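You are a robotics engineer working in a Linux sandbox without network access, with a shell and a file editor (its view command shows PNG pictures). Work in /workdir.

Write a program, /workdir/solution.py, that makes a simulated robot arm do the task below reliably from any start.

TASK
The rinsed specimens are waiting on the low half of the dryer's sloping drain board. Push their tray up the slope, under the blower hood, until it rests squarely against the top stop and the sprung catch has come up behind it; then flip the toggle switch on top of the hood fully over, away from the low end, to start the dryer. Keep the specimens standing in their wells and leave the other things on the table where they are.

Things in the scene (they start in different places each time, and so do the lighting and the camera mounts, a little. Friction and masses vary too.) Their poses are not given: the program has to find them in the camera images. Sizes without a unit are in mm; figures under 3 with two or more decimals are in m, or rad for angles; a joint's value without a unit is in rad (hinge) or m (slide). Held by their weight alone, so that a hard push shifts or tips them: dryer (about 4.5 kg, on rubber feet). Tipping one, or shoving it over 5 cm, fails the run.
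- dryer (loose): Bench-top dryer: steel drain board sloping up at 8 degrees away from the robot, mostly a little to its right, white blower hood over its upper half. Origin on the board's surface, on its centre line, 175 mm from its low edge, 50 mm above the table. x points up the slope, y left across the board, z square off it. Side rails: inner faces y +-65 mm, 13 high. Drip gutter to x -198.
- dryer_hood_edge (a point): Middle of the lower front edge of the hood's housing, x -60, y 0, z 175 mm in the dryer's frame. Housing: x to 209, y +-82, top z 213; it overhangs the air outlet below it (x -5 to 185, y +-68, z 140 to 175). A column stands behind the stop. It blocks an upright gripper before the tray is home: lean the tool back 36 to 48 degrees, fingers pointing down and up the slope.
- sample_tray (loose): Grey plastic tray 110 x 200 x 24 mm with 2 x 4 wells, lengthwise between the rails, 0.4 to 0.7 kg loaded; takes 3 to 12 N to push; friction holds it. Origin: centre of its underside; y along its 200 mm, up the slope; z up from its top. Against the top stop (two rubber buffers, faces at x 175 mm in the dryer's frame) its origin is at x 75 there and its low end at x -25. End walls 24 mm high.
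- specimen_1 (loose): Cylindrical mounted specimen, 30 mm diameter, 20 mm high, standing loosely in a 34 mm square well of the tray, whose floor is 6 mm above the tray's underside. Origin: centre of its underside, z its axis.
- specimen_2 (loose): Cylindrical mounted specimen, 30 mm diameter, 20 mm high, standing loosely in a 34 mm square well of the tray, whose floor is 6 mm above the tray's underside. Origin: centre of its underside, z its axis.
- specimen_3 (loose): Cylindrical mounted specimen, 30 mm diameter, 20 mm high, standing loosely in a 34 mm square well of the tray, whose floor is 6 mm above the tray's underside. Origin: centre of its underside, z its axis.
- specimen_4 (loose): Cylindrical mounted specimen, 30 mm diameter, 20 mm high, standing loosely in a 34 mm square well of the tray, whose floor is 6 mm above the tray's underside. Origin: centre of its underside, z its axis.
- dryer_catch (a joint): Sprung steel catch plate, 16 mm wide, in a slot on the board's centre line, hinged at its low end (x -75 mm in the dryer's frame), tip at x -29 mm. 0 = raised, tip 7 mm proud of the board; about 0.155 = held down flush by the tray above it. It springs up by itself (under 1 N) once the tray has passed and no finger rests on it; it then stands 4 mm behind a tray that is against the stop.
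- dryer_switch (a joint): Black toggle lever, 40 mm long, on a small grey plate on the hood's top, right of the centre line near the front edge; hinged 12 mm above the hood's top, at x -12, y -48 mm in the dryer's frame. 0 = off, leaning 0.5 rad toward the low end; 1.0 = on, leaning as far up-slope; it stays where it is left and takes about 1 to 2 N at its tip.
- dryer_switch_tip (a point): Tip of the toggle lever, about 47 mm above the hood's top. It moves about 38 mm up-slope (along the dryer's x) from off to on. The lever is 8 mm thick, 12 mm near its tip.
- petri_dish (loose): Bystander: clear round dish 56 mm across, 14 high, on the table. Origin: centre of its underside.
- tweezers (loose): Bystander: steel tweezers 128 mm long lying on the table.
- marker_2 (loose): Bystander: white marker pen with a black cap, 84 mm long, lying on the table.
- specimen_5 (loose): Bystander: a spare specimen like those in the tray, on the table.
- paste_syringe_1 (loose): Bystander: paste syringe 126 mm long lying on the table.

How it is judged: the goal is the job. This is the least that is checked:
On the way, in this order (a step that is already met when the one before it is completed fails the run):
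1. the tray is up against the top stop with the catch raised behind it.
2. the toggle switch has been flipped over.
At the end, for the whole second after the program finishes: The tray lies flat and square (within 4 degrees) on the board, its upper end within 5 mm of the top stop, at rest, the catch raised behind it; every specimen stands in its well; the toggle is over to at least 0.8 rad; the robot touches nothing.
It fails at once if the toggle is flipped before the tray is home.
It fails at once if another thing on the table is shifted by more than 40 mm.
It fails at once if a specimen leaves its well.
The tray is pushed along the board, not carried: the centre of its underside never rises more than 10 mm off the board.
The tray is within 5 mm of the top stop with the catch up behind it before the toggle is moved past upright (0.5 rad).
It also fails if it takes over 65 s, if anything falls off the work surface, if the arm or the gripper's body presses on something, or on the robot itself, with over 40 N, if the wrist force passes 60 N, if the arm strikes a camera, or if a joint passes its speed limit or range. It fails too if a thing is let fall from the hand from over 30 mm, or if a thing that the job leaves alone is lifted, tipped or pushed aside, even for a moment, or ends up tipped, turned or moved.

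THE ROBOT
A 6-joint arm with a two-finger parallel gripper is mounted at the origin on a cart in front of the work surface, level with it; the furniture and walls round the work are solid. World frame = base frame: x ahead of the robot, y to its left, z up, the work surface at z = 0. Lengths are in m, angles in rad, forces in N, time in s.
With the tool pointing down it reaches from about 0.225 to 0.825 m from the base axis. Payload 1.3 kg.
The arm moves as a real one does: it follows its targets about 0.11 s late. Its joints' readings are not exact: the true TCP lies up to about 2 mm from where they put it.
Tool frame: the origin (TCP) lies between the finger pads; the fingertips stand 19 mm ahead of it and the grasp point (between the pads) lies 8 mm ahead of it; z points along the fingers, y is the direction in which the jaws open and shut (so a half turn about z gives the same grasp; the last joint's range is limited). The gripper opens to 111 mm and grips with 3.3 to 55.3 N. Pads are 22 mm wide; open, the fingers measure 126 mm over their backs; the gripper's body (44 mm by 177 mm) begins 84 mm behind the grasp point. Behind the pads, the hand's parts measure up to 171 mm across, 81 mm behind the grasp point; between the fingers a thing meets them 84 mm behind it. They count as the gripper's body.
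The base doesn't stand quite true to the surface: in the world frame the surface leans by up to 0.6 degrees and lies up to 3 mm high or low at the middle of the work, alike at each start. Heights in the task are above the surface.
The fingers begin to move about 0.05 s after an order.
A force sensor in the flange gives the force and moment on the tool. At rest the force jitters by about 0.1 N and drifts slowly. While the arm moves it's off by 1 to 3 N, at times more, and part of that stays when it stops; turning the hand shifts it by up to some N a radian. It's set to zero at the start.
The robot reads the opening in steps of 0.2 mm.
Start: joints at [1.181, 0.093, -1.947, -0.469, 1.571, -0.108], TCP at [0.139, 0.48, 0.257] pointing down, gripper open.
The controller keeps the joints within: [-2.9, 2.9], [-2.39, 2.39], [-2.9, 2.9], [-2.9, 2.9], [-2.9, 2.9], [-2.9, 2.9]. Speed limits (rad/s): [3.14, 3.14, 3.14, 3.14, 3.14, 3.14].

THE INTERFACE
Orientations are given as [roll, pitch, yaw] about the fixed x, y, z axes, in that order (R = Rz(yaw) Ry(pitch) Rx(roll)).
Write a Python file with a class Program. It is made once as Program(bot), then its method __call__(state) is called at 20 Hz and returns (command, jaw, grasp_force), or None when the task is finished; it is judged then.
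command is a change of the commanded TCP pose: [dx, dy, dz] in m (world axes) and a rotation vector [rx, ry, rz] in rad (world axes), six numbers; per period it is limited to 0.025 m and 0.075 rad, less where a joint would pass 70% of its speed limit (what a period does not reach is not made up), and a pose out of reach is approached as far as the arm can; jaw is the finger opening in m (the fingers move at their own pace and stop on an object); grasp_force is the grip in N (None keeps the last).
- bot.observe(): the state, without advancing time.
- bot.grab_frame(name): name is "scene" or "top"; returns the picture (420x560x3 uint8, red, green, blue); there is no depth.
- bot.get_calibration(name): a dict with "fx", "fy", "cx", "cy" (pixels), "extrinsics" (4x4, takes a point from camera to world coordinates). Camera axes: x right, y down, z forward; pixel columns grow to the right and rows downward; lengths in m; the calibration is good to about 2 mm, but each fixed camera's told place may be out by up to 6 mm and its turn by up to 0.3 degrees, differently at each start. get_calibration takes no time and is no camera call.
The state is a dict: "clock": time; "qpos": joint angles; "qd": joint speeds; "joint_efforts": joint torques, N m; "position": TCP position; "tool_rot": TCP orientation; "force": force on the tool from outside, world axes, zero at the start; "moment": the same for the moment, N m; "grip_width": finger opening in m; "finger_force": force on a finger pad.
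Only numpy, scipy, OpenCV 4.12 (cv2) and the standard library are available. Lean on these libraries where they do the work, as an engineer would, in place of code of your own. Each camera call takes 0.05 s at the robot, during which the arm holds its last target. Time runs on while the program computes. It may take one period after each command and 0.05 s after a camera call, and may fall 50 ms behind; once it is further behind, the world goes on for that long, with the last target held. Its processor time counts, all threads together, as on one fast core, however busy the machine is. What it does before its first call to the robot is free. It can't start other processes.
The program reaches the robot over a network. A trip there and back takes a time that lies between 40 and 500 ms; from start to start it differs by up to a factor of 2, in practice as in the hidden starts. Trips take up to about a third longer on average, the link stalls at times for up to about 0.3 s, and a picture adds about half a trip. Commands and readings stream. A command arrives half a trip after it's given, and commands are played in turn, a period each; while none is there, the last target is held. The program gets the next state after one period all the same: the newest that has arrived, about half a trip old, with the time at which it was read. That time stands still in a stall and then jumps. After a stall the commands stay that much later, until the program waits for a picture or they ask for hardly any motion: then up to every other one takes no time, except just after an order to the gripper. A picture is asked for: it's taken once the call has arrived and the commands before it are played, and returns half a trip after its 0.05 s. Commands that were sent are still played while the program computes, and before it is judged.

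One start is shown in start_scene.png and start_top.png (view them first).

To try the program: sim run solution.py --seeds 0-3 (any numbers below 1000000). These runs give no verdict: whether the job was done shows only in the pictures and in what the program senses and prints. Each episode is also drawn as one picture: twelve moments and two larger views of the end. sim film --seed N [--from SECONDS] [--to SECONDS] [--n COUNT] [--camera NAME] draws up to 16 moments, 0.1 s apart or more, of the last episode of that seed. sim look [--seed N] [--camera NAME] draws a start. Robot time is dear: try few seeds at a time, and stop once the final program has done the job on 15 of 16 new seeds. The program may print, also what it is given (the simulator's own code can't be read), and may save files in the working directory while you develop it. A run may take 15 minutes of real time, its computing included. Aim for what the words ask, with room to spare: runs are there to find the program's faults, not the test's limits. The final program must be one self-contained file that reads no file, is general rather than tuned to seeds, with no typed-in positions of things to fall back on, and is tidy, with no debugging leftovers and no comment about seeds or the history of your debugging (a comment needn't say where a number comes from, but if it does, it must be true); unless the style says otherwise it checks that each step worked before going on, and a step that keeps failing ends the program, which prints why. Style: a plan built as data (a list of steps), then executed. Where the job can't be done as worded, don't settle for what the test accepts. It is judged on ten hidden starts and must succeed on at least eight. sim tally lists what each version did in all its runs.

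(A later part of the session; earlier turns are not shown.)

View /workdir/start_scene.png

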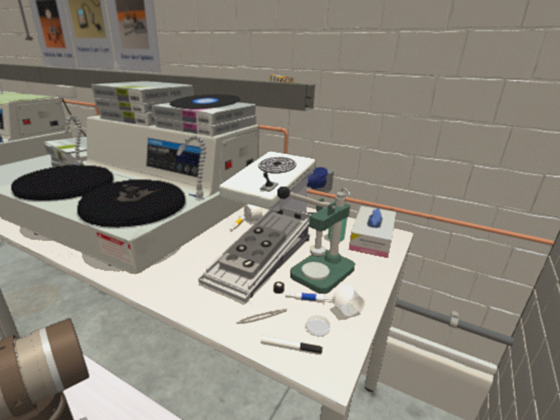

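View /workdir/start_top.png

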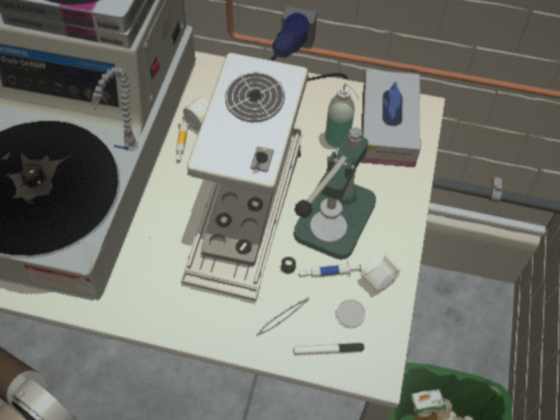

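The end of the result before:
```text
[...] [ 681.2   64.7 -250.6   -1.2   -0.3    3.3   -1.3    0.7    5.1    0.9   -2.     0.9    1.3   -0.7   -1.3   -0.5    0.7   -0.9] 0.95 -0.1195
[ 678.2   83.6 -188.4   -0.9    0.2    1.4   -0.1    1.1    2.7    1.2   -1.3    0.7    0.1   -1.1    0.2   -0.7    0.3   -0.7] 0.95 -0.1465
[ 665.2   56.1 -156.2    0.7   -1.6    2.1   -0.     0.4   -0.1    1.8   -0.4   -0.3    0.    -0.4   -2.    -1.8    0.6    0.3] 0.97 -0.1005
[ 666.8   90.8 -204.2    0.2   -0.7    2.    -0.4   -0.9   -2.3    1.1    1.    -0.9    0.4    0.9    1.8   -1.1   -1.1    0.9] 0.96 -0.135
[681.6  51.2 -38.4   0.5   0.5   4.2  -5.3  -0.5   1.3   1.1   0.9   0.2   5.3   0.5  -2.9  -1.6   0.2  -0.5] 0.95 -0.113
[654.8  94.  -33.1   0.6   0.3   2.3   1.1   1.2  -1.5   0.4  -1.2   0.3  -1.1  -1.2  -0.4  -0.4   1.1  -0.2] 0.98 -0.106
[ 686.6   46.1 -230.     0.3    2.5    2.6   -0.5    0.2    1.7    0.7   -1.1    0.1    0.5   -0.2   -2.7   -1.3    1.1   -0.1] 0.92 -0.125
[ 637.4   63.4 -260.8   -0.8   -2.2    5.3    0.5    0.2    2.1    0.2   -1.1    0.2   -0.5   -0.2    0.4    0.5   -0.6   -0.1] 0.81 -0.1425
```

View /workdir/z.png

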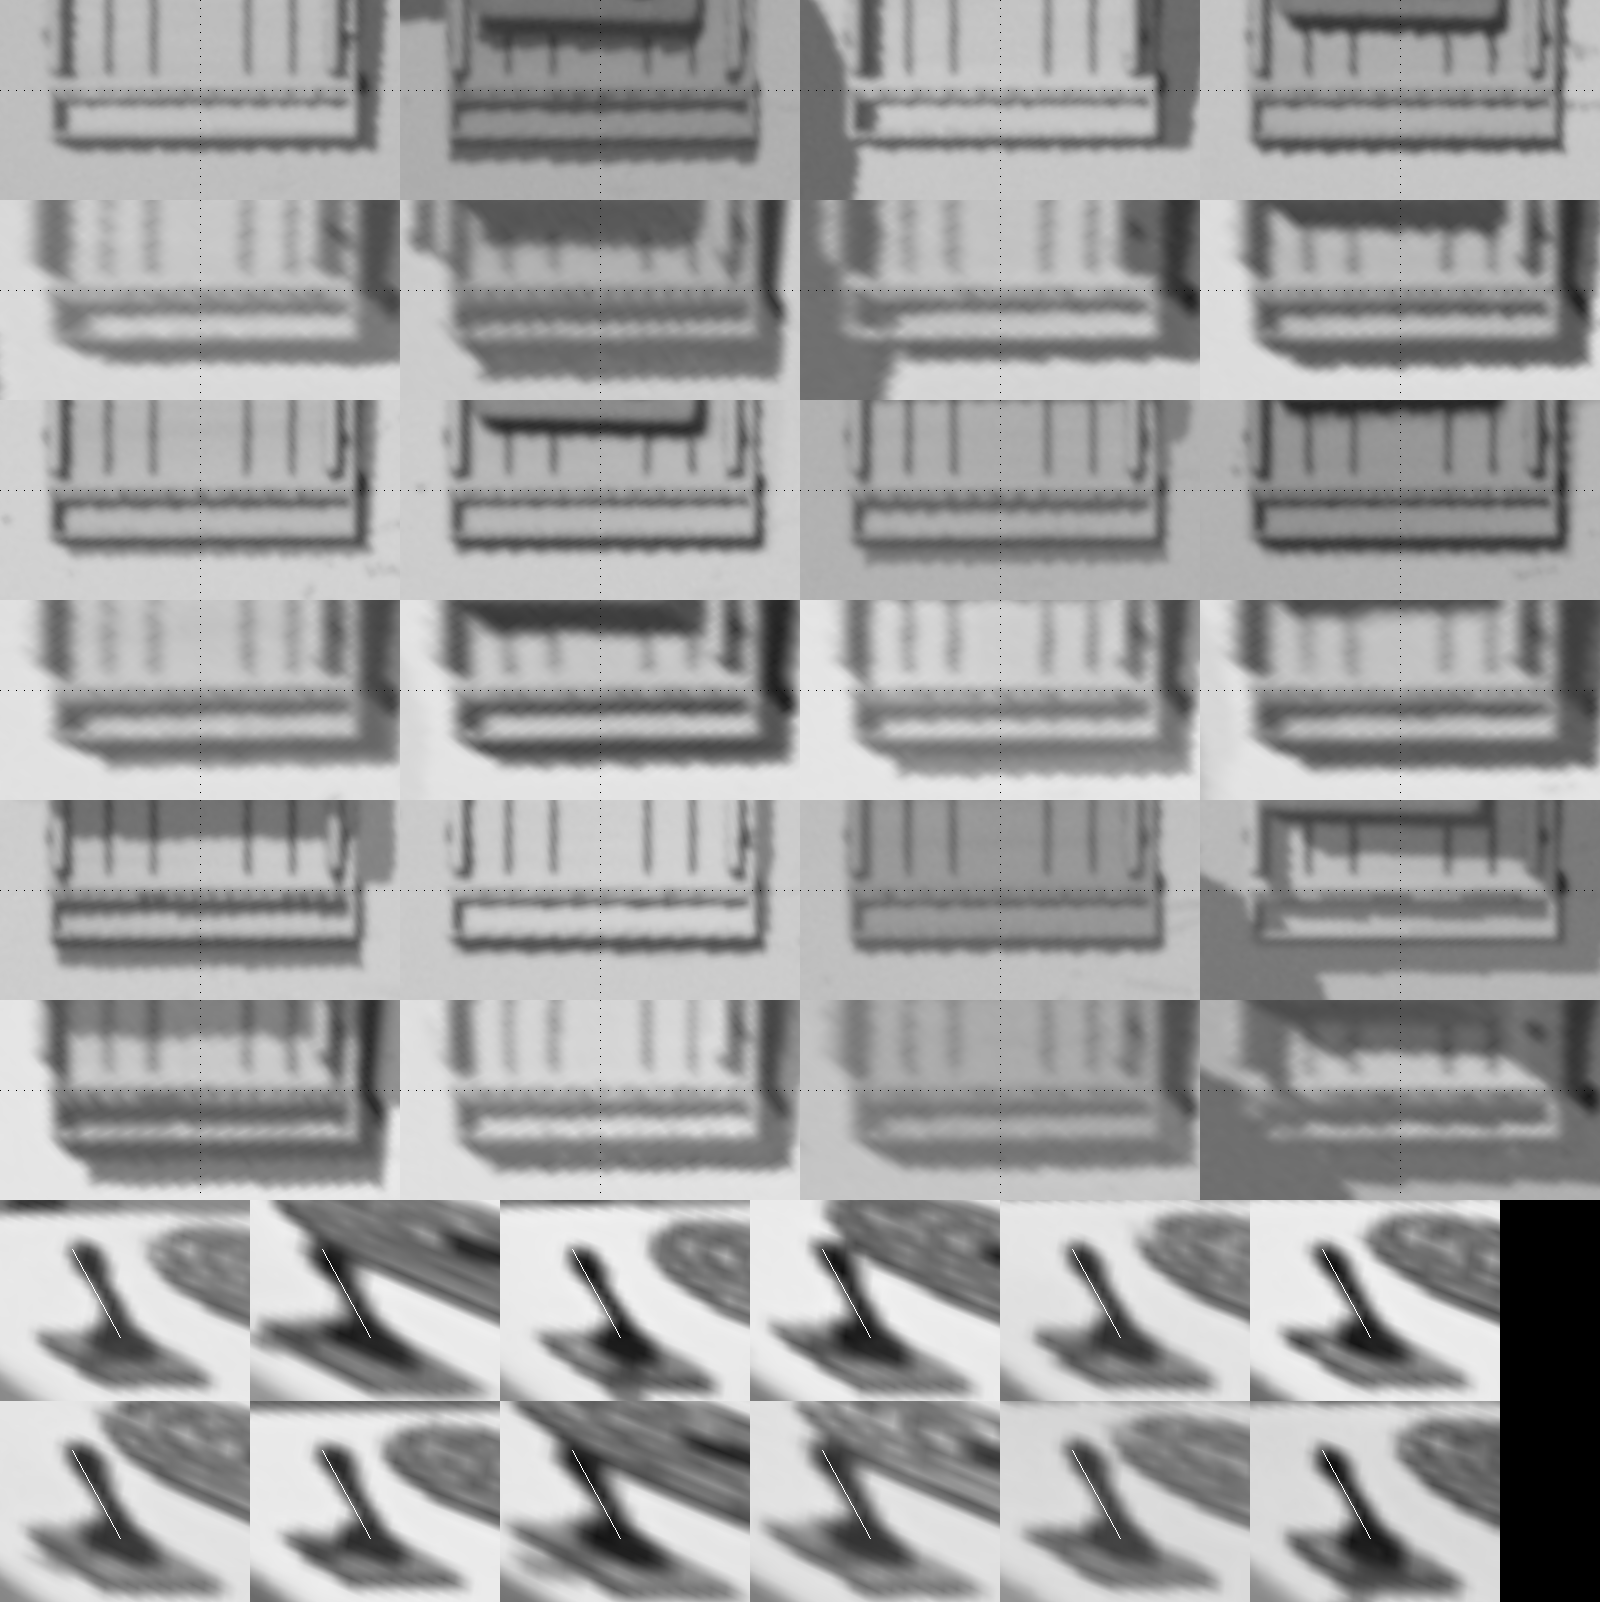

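```bash
cd /workdir; sed -n '/^# -* the job/,$p' solution.py; awk 'length>120' solution.py; sim run solution.py --seeds 106; sim run solution.py --seeds 200-207 | grep -v drawn
```

```text
# ---------------------------------------------------------------- the job

Step = namedtuple("Step", "name action check attempts", defaults=(None, 1))


class Program:
    def __init__(self, bot):
        self.arm = Arm(bot)
        self.fit = None
        self.tray = self.tray_skew = None    # x of the tray's low end, and its turn off square
        self.push_end = None                 # world TCP at the end of the push
        self.stop_felt = self.lever_end_felt = False
        self.touch_offset = np.zeros(3)      # where touch puts the dryer, less where the cameras do
        self.commands = self.execute(self.make_plan())

    def make_plan(self):
        return [
            Step("find the dryer and the tray", self.survey, attempts=3),
            Step("bring the hand over the board", self.approach),
            Step("make room behind the tray", self.make_room),
            Step("feel the board's height", self.touch_board, attempts=2),
            Step("push the tray home", self.push_home, self.check_tray, attempts=2),
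            Step("flip the toggle", self.flip_toggle, self.check_toggle, attempts=2),
        ]

    def __call__(self, state):
        self.arm.state = state
        if self.arm.target is None:
            self.arm.adopt_measured_pose()
            self.arm.jaw = PUSH_JAW
        if state["clock"] > TIME_LIMIT:
            print("Stopped: out of time.")
            return None
        command = next(self.commands, None)
        return None if command is None else (command, self.arm.jaw, GRIP_FORCE)

    def execute(self, plan):
        for step in plan:
            for _ in range(step.attempts):
                try:
                    yield from step.action()
                    if step.check:
                        step.check()
                    break
                except StepFailed as failure:
                    print(f"Could not {step.name}: {failure}.")
            else:
                print("Stopped: the job is not done.")
                return
        print("Done: the tray is home and the dryer is on.")

    # -- helpers

    @property
    def dryer(self):
        return self.fit.dryer

    def world(self, x, y, z):
        return self.dryer.to_world(self.touch_offset + [x, y, z])

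    def tcp(self):
        return self.dryer.to_local(self.arm.state["position"]) - self.touch_offset

    def resistance(self, rest_force, axis):
        """The force against a motion along a dryer axis, beyond `rest_force`."""
        return (rest_force - self.arm.state["force"]) @ self.dryer.axes @ axis

    def behind_tray(self, height):
        """World TCP point with the fingers just behind the tray and `height` above the board."""
        return self.world(self.tray - STAND_OFF - PUSH_NOSE, 0, PUSH_HEEL + height)

    def push_to(self, tray_end, speed, blocked):
        line_point = self.world(-PUSH_NOSE, 0, PUSH_HEEL + PUSH_CLEARANCE)
        return (yield from self.arm.slide(self.dryer.axes @ X, line_point, tray_end, speed, blocked))

    def lower_behind_tray(self):
        """Come down to pushing height from above, where joint friction cannot leave the fingers low."""
        yield from self.arm.move([self.behind_tray(PUSH_CLEARANCE + 0.012)], speed=0.1)
        yield from self.arm.move([self.behind_tray(PUSH_CLEARANCE)], speed=0.03)
        return (yield from self.arm.settle())

    def let_go_of_tray(self):
        """Back straight off, so that the fingers do not lift the tray's end."""
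        self.tray = self.tcp()[0] + PUSH_NOSE
        yield from self.arm.move([self.behind_tray(PUSH_CLEARANCE + 0.002)], speed=0.04)

    def look(self):
        """Locate the dryer and the tray in fresh pictures."""
        views = [self.arm.grab("top"), self.arm.grab("scene")]
        if self.fit is None:
            fit = fit_dryer(views, np.r_[search_hood(views[0]), np.zeros(15)], free=18)
        else:  # the cameras and the table stay put, but the dryer may have slid
            fit = fit_dryer(views, self.fit.parameters, free=3)
        if fit.quality < 0.6:
            raise StepFailed(f"only {fit.quality:.0%} of the dryer's edges match the pictures")
        self.tray, self.tray_skew = find_tray(fit.views, fit.dryer)
        self.fit = fit

    # -- steps

    def survey(self):
        yield self.arm.command()
        self.look()
        print(f"Dryer at {self.dryer.origin.round(3)}, tray's low end at x {self.tray * 1e3:.0f} mm.")

    def approach(self):
        """Swing round the base, high above the things on the table, and come down behind the tray."""
        start, above = self.arm.target, self.behind_tray(0.16)
        bearing = (start + above)[:2] / np.linalg.norm((start + above)[:2])
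        radius = (np.linalg.norm(start[:2]) + np.linalg.norm(above[:2])) / 2
        via = np.r_[radius * bearing, max(start[2], above[2]) + 0.06]
        yield from self.arm.move([via, above], tool_rotation(self.dryer, PUSH_TILT))
        yield from self.arm.move([self.behind_tray(0.05)], speed=0.15)
        yield from self.arm.settle()
        if np.linalg.norm(self.arm.state["position"] - self.arm.target) > 0.025:
            raise StepFailed("the arm did not get there")
        # The arm starts sagged off its target; after a long move the two agree.
        self.arm.adopt_measured_pose()
        yield from self.arm.move([self.behind_tray(0.03)], tool_rotation(self.dryer, PUSH_TILT), speed=0.1)

    def make_room(self):
        if self.tray >= ROOM_TO_TOUCH:
            return
        rest = yield from self.lower_behind_tray()
        if (yield from self.push_to(ROOM_TO_TOUCH + 0.008, 0.015, lambda: self.resistance(rest, X) > JAM_FORCE)):
            raise StepFailed("the tray is stuck")
        yield from self.arm.settle()
        yield from self.let_go_of_tray()

    def touch_board(self):
        yield from self.arm.move([self.behind_tray(0.018)], speed=0.1)
        yield from self.arm.move([self.behind_tray(0.009)], speed=0.03)
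        rest = yield from self.arm.settle()
        touched = yield from self.arm.slide(self.dryer.axes @ -Z, self.behind_tray(0), 0.010,
                                            self.arm.creep_speed(0.003), lambda: self.resistance(rest, -Z) > 3)
        height = self.tcp()[2] - PUSH_HEEL
        yield from self.arm.move([self.behind_tray(height + 0.018)], speed=0.05)
        if not touched or abs(height) > 0.008:
            raise StepFailed("it is not where the cameras put it")
        self.touch_offset[2] += height
        print(f"Board felt {height * 1e3:+.1f} mm from where it was seen.")

    def push_home(self):
        """Push briskly until near the stop, then creep until the force rises above that of sliding."""
        if self.tcp()[2] > 0.1:
            yield from self.arm.move([self.world(*point) for point in WAY_OUT[1::-1]])
        rest = yield from self.lower_behind_tray()
        loads = []

        def jammed():
            loads.append(self.resistance(rest, X))
            return loads[-1] > JAM_FORCE

        self.stop_felt = False
        if not (yield from self.push_to(TRAY_HOME - 0.012, 0.022, jammed)):
            sliding = max(np.median(loads[-12:]), 3) if len(loads) > 40 else MOST_SLIDING_FORCE
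            self.stop_felt = yield from self.push_to(TRAY_HOME + 0.015, self.arm.creep_speed(0.003),
                                                     lambda: self.resistance(rest, X) > sliding + 7)
        yield from self.arm.settle()
        self.push_end = self.arm.state["position"]
        yield from self.let_go_of_tray()
        yield from self.arm.move([self.world(*point) for point in WAY_OUT])

    def check_tray(self):
        """The catch is too faint to see, but it is free to rise once the tray is within 4 mm of the stop.

        A shadow can shift the gap that is seen and a camera's error the gap that is felt, so one of
        them must be closed and the other nearly so.
        """
        self.look()
        seen, skew = TRAY_HOME - self.tray, np.degrees(self.tray_skew)
        felt = TRAY_HOME - PUSH_NOSE - self.dryer.to_local(self.push_end)[0]
        print(f"Tray to stop: {seen * 1e3:.1f} mm seen, {felt * 1e3:.1f} mm felt; {skew:.1f} degrees off square.")
        if not self.stop_felt:
            raise StepFailed("the stop was not felt")
        if min(seen, felt) > 0.003 or max(seen, felt) > 0.010 or abs(skew) > 3.5:
            raise StepFailed("it does not rest squarely against the stop")
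        self.touch_offset[0] = -felt

    def flip_toggle(self):
        """Sweep the lever up the slope, and creep the last of the way until its end stop is felt."""
        self.arm.jaw = 0.0
        _, y, hinge_z = LEVER_HINGE
        z = hinge_z + FLIP_REACH + TIP_AHEAD * np.cos(FLIP_TILT)
        on_x = LEVER_HINGE[0] + FLIP_REACH * np.tan(LEVER_LEAN) - LEVER_RADIUS / np.cos(LEVER_LEAN) - FLIP_NOSE
        rotation = tool_rotation(self.dryer, FLIP_TILT, np.pi / 2)
        yield from self.arm.move([self.world(on_x - 0.075, y, z + 0.03)], rotation)
        yield from self.arm.move([self.world(on_x - 0.048, y, z)], speed=0.08)
        rest = yield from self.arm.settle()
        up_slope, on_point = self.dryer.axes @ X, self.world(on_x, y, z)
        self.lever_end_felt = False
        if not (yield from self.arm.slide(up_slope, on_point, -0.009, 0.015, lambda: self.resistance(rest, X) > 10)):
            self.lever_end_felt = yield from self.arm.slide(up_slope, on_point, 0.008, self.arm.creep_speed(0.002),
                                                            lambda: self.resistance(rest, X) > 6)
        yield from self.arm.move([self.world(on_x - 0.03, y, z)], speed=0.06)
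        yield from self.arm.move([self.world(on_x - 0.07, y, z + 0.06)])
        yield from self.arm.settle()

    def check_toggle(self):
        scene = self.arm.grab("scene").corrected(self.fit.parameters[12:])
        angle = find_lever_angle(scene, self.dryer)
        print(f"Toggle seen at {angle:.2f} rad.")
        if not self.lever_end_felt:
            raise StepFailed("its end stop was not felt")
        if angle < 0.8:
            raise StepFailed("it is not fully over")
seed 106: ran (31.52 s, 0.51 s of it while the program computed)
  peaks (forces smoothed over 0.04 s; joint_speed as a share of its limit): {'wrist_N': 21.19, 'joint_speed': 0.4}
  printed:
    Dryer at [0.687 0.032 0.05 ], tray's low end at x -101 mm.
    Board felt +2.4 mm from where it was seen.
    Tray to stop: -1.0 mm seen, 1.6 mm felt; -0.5 degrees off square.
    Toggle seen at 1.02 rad.
    Done: the tray is home and the dryer is on.
seed 106 drawn, picture: /workdir/pics/film_31_106.png
1 run
seed 200: ran (32.19 s, 0.59 s of it while the program computed)
  peaks (forces smoothed over 0.04 s; joint_speed as a share of its limit): {'wrist_N': 16.61, 'joint_speed': 0.43}
  printed:
    Dryer at [0.667 0.073 0.051], tray's low end at x -121 mm.
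    Board felt +1.2 mm from where it was seen.
    Tray to stop: -0.5 mm seen, -1.3 mm felt; 0.0 degrees off square.
    Toggle seen at 0.98 rad.
    Done: the tray is home and the dryer is on.
seed 201: ran (32.52 s, 0.59 s of it while the program computed)
  peaks (forces smoothed over 0.04 s; joint_speed as a share of its limit): {'wrist_N': 20.11, 'joint_speed': 0.4}
  printed:
    Dryer at [0.688 0.067 0.05 ], tray's low end at x -115 mm.
    Board felt +2.3 mm from where it was seen.
    Tray to stop: -1.5 mm seen, 1.9 mm felt; 0.0 degrees off square.
    Toggle seen at 0.94 rad.
    Done: the tray is home and the dryer is on.
seed 202: ran (38.38 s, 0.58 s of it while the program computed)
  peaks (forces smoothed over 0.04 s; joint_speed as a share of its limit): {'wrist_N': 16.57, 'joint_speed': 0.46}
  printed:
    Dryer at [0.654 0.061 0.05 ], tray's low end at x -139 mm.
    Board felt +2.5 mm from where it was seen.
    Tray to stop: -0.5 mm seen, 0.6 mm felt; 0.5 degrees off square.
    Toggle seen at 0.96 rad.
    Done: the tray is home and the dryer is on.
seed 203: ran (36.48 s, 0.57 s of it while the program computed)
  peaks (forces smoothed over 0.04 s; joint_speed as a share of its limit): {'wrist_N': 21.21, 'joint_speed': 0.41}
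  printed:
    Dryer at [0.679 0.057 0.05 ], tray's low end at x -134 mm.
    Board felt +2.3 mm from where it was seen.
    Tray to stop: -1.0 mm seen, 3.4 mm felt; 0.5 degrees off square.
    Toggle seen at 0.98 rad.
    Done: the tray is home and the dryer is on.
seed 204: ran (37.75 s, 0.57 s of it while the program computed)
  peaks (forces smoothed over 0.04 s; joint_speed as a share of its limit): {'wrist_N': 18.65, 'joint_speed': 0.42}
  printed:
    Dryer at [0.668 0.08  0.049], tray's low end at x -148 mm.
    Board felt +3.7 mm from where it was seen.
    Tray to stop: -1.5 mm seen, 6.0 mm felt; 0.0 degrees off square.
    Toggle seen at 0.98 rad.
    Done: the tray is home and the dryer is on.
seed 205: ran (37.86 s, 0.53 s of it while the program computed)
  peaks (forces smoothed over 0.04 s; joint_speed as a share of its limit): {'wrist_N': 18.66, 'joint_speed': 0.41}
  printed:
    Dryer at [0.683 0.047 0.05 ], tray's low end at x -127 mm.
    Board felt +1.5 mm from where it was seen.
    Tray to stop: -0.5 mm seen, 0.8 mm felt; -1.0 degrees off square.
    Toggle seen at 1.02 rad.
    Done: the tray is home and the dryer is on.
seed 206: ran (31.42 s, 0.57 s of it while the program computed)
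  peaks (forces smoothed over 0.04 s; joint_speed as a share of its limit): {'wrist_N': 14.97, 'joint_speed': 0.42}
  printed:
    Dryer at [0.678 0.056 0.048], tray's low end at x -112 mm.
    Board felt +2.9 mm from where it was seen.
    Tray to stop: -0.5 mm seen, -1.3 mm felt; 0.0 degrees off square.
    Toggle seen at 0.94 rad.
    Done: the tray is home and the dryer is on.
seed 207: ran (31.65 s, 0.52 s of it while the program computed)
  peaks (forces smoothed over 0.04 s; joint_speed as a share of its limit): {'wrist_N': 15.21, 'joint_speed': 0.47}
  printed:
    Dryer at [0.649 0.06  0.051], tray's low end at x -116 mm.
    Board felt +0.9 mm from where it was seen.
    Tray to stop: -0.5 mm seen, -0.8 mm felt; 0.0 degrees off square.
    Toggle seen at 0.92 rad.
    Done: the tray is home and the dryer is on.
8 run
```

```bash
cd /workdir; sim run solution.py --seeds 208-215 | grep -v -e drawn -e printed; sim tally solution.py
python3 - <<'E'
import cv2,glob,numpy as np
ims=[cv2.imread(sorted(glob.glob(f'pics/film_*_{s}.png'))[-1]) for s in range(200,216)]
t=[cv2.resize(i[675+120:675+400,600+190:600+450],None,fx=1.8,fy=1.8,interpolation=cv2.INTER_CUBIC) for i in ims]
cv2.imwrite('z.png',np.vstack([np.hstack(t[i:i+4]) for i in range(0,16,4)]))
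E
```

View /workdir/z.png

```text
seed 208: ran (30.92 s, 0.57 s of it while the program computed)
  peaks (forces smoothed over 0.04 s; joint_speed as a share of its limit): {'wrist_N': 17.1, 'joint_speed': 0.39}
    Dryer at [0.687 0.074 0.05 ], tray's low end at x -105 mm.
    Board felt +2.3 mm from where it was seen.
    Tray to stop: -0.0 mm seen, 3.7 mm felt; 0.0 degrees off square.
    Toggle seen at 1.04 rad.
    Done: the tray is home and the dryer is on.
seed 209: ran (38.0 s, 0.58 s of it while the program computed)
  peaks (forces smoothed over 0.04 s; joint_speed as a share of its limit): {'wrist_N': 16.31, 'joint_speed': 0.46}
    Dryer at [0.65  0.068 0.049], tray's low end at x -149 mm.
    Board felt +2.3 mm from where it was seen.
    Tray to stop: -1.0 mm seen, -0.5 mm felt; 0.5 degrees off square.
    Toggle seen at 1.00 rad.
    Done: the tray is home and the dryer is on.
seed 210: ran (38.03 s, 0.53 s of it while the program computed)
  peaks (forces smoothed over 0.04 s; joint_speed as a share of its limit): {'wrist_N': 17.65, 'joint_speed': 0.43}
    Dryer at [0.671 0.074 0.05 ], tray's low end at x -148 mm.
    Board felt +1.6 mm from where it was seen.
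    Tray to stop: -1.5 mm seen, -0.9 mm felt; 0.0 degrees off square.
    Toggle seen at 0.98 rad.
    Done: the tray is home and the dryer is on.
seed 211: ran (37.16 s, 0.57 s of it while the program computed)
  peaks (forces smoothed over 0.04 s; joint_speed as a share of its limit): {'wrist_N': 15.26, 'joint_speed': 0.46}
    Dryer at [0.657 0.054 0.048], tray's low end at x -133 mm.
    Board felt +3.2 mm from where it was seen.
    Tray to stop: -1.0 mm seen, -1.6 mm felt; 0.0 degrees off square.
    Toggle seen at 0.88 rad.
    Done: the tray is home and the dryer is on.
seed 212: ran (37.73 s, 0.53 s of it while the program computed)
  peaks (forces smoothed over 0.04 s; joint_speed as a share of its limit): {'wrist_N': 18.16, 'joint_speed': 0.43}
    Dryer at [0.666 0.048 0.049], tray's low end at x -142 mm.
    Board felt +2.8 mm from where it was seen.
    Tray to stop: -0.0 mm seen, 1.3 mm felt; -2.0 degrees off square.
    Toggle seen at 0.92 rad.
    Done: the tray is home and the dryer is on.
seed 213: ran (36.5 s, 0.53 s of it while the program computed)
  peaks (forces smoothed over 0.04 s; joint_speed as a share of its limit): {'wrist_N': 17.15, 'joint_speed': 0.43}
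    Dryer at [0.669 0.078 0.049], tray's low end at x -134 mm.
    Board felt +2.5 mm from where it was seen.
    Tray to stop: -0.5 mm seen, -0.1 mm felt; 0.5 degrees off square.
    Toggle seen at 0.96 rad.
    Done: the tray is home and the dryer is on.
seed 214: ran (36.29 s, 0.57 s of it while the program computed)
  peaks (forces smoothed over 0.04 s; joint_speed as a share of its limit): {'wrist_N': 17.06, 'joint_speed': 0.48}
    Dryer at [0.642 0.056 0.049], tray's low end at x -126 mm.
    Board felt +3.1 mm from where it was seen.
    Tray to stop: -0.5 mm seen, 1.5 mm felt; 0.0 degrees off square.
    Toggle seen at 0.98 rad.
    Done: the tray is home and the dryer is on.
seed 215: ran (33.01 s, 0.51 s of it while the program computed)
  peaks (forces smoothed over 0.04 s; joint_speed as a share of its limit): {'wrist_N': 17.52, 'joint_speed': 0.4}
    Dryer at [0.685 0.034 0.05 ], tray's low end at x -123 mm.
    Board felt +1.9 mm from where it was seen.
    Tray to stop: -0.5 mm seen, 2.8 mm felt; 0.5 degrees off square.
    Toggle seen at 0.92 rad.
    Done: the tray is home and the dryer is on.
8 run
version 1, grab.py: 12 runs, on seeds 0-11; peak wrist force 1 N, highest fall 0 mm, largest shift of a thing to be left alone 0 mm
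version 2, exp.py: 1 runs, on seeds 0; peak wrist force 24 N, highest fall 0 mm, largest shift of a thing to be left alone 0 mm
version 3, dev.py: 2 runs, on seeds 0-1; peak wrist force 16 N, highest fall 0 mm, largest shift of a thing to be left alone 0 mm
version 4, dev.py: 6 runs, on seeds 2-7; peak wrist force 18 N, highest fall 0 mm, largest shift of a thing to be left alone 0 mm
version 5, solution.py: 8 runs, on seeds 100-107; peak wrist force 29 N, highest fall 0 mm, largest shift of a thing to be left alone 0 mm
version 6, dev.py: 1 runs, on seeds 106; peak wrist force 29 N, highest fall 0 mm, largest shift of a thing to be left alone 0 mm
version 7, solution.py as it stands: 17 runs, on seeds 106,200-215; peak wrist force 21 N, highest fall 0 mm, largest shift of a thing to be left alone 0 mm
```

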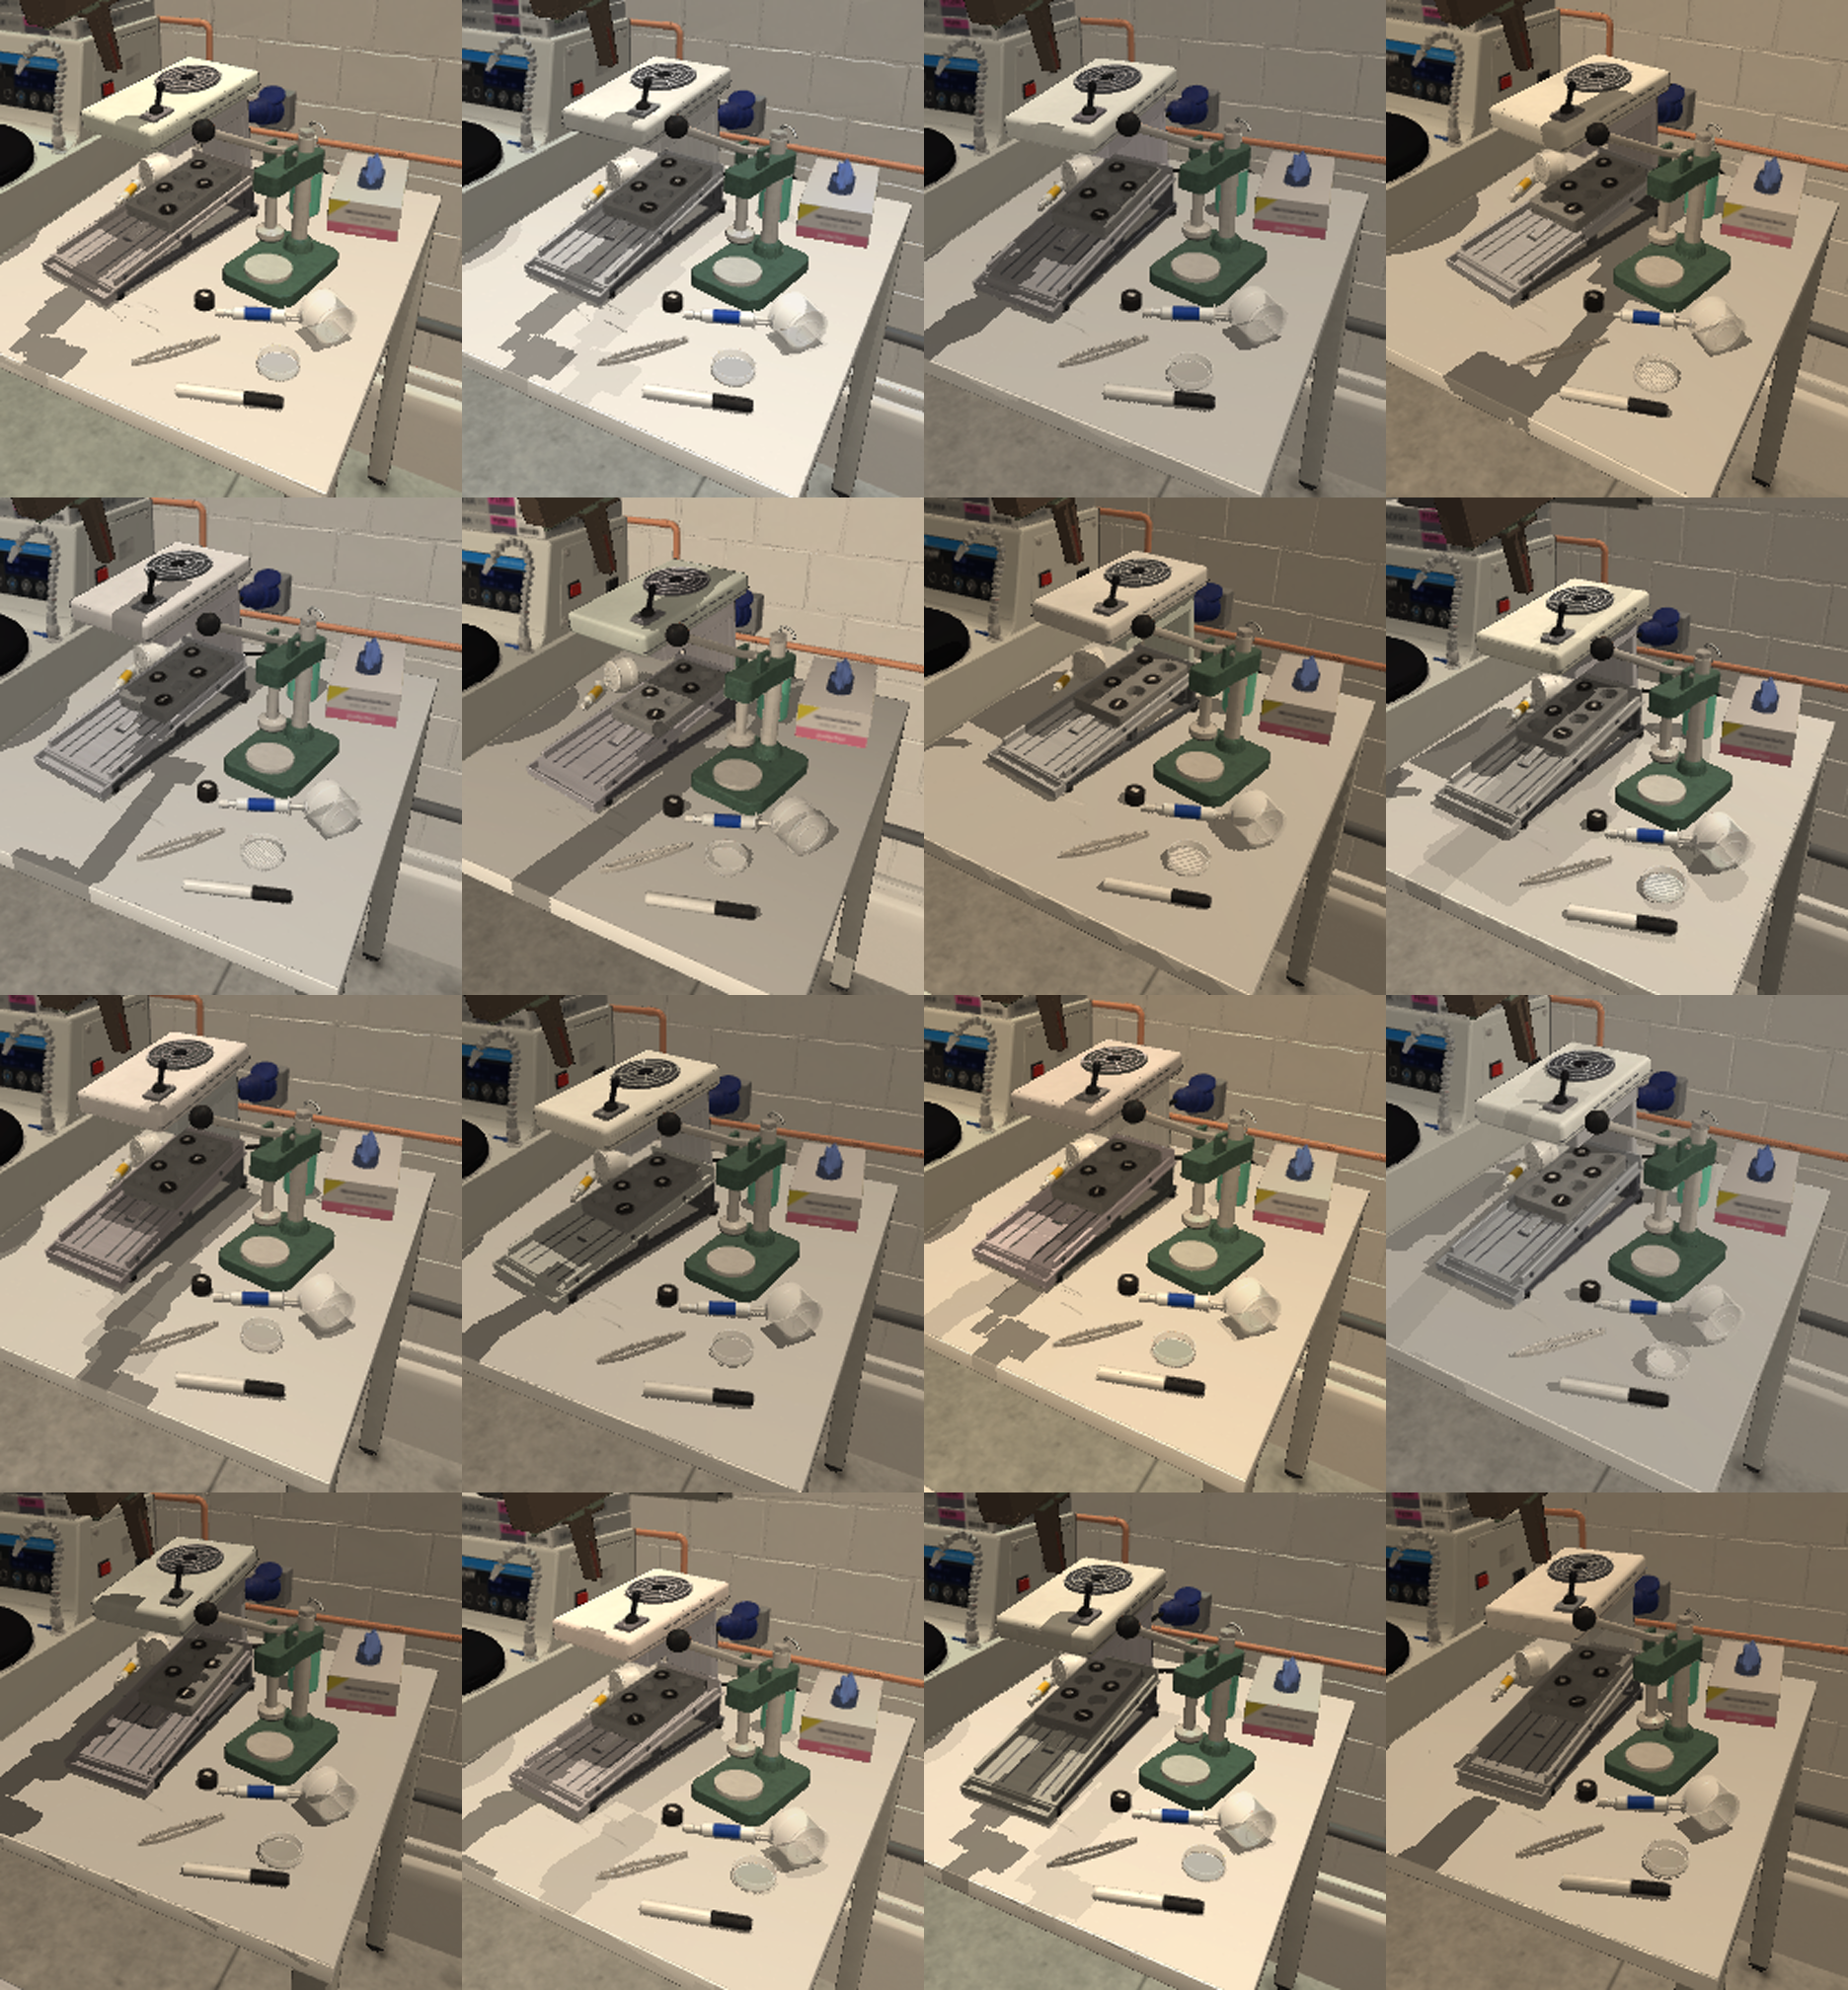

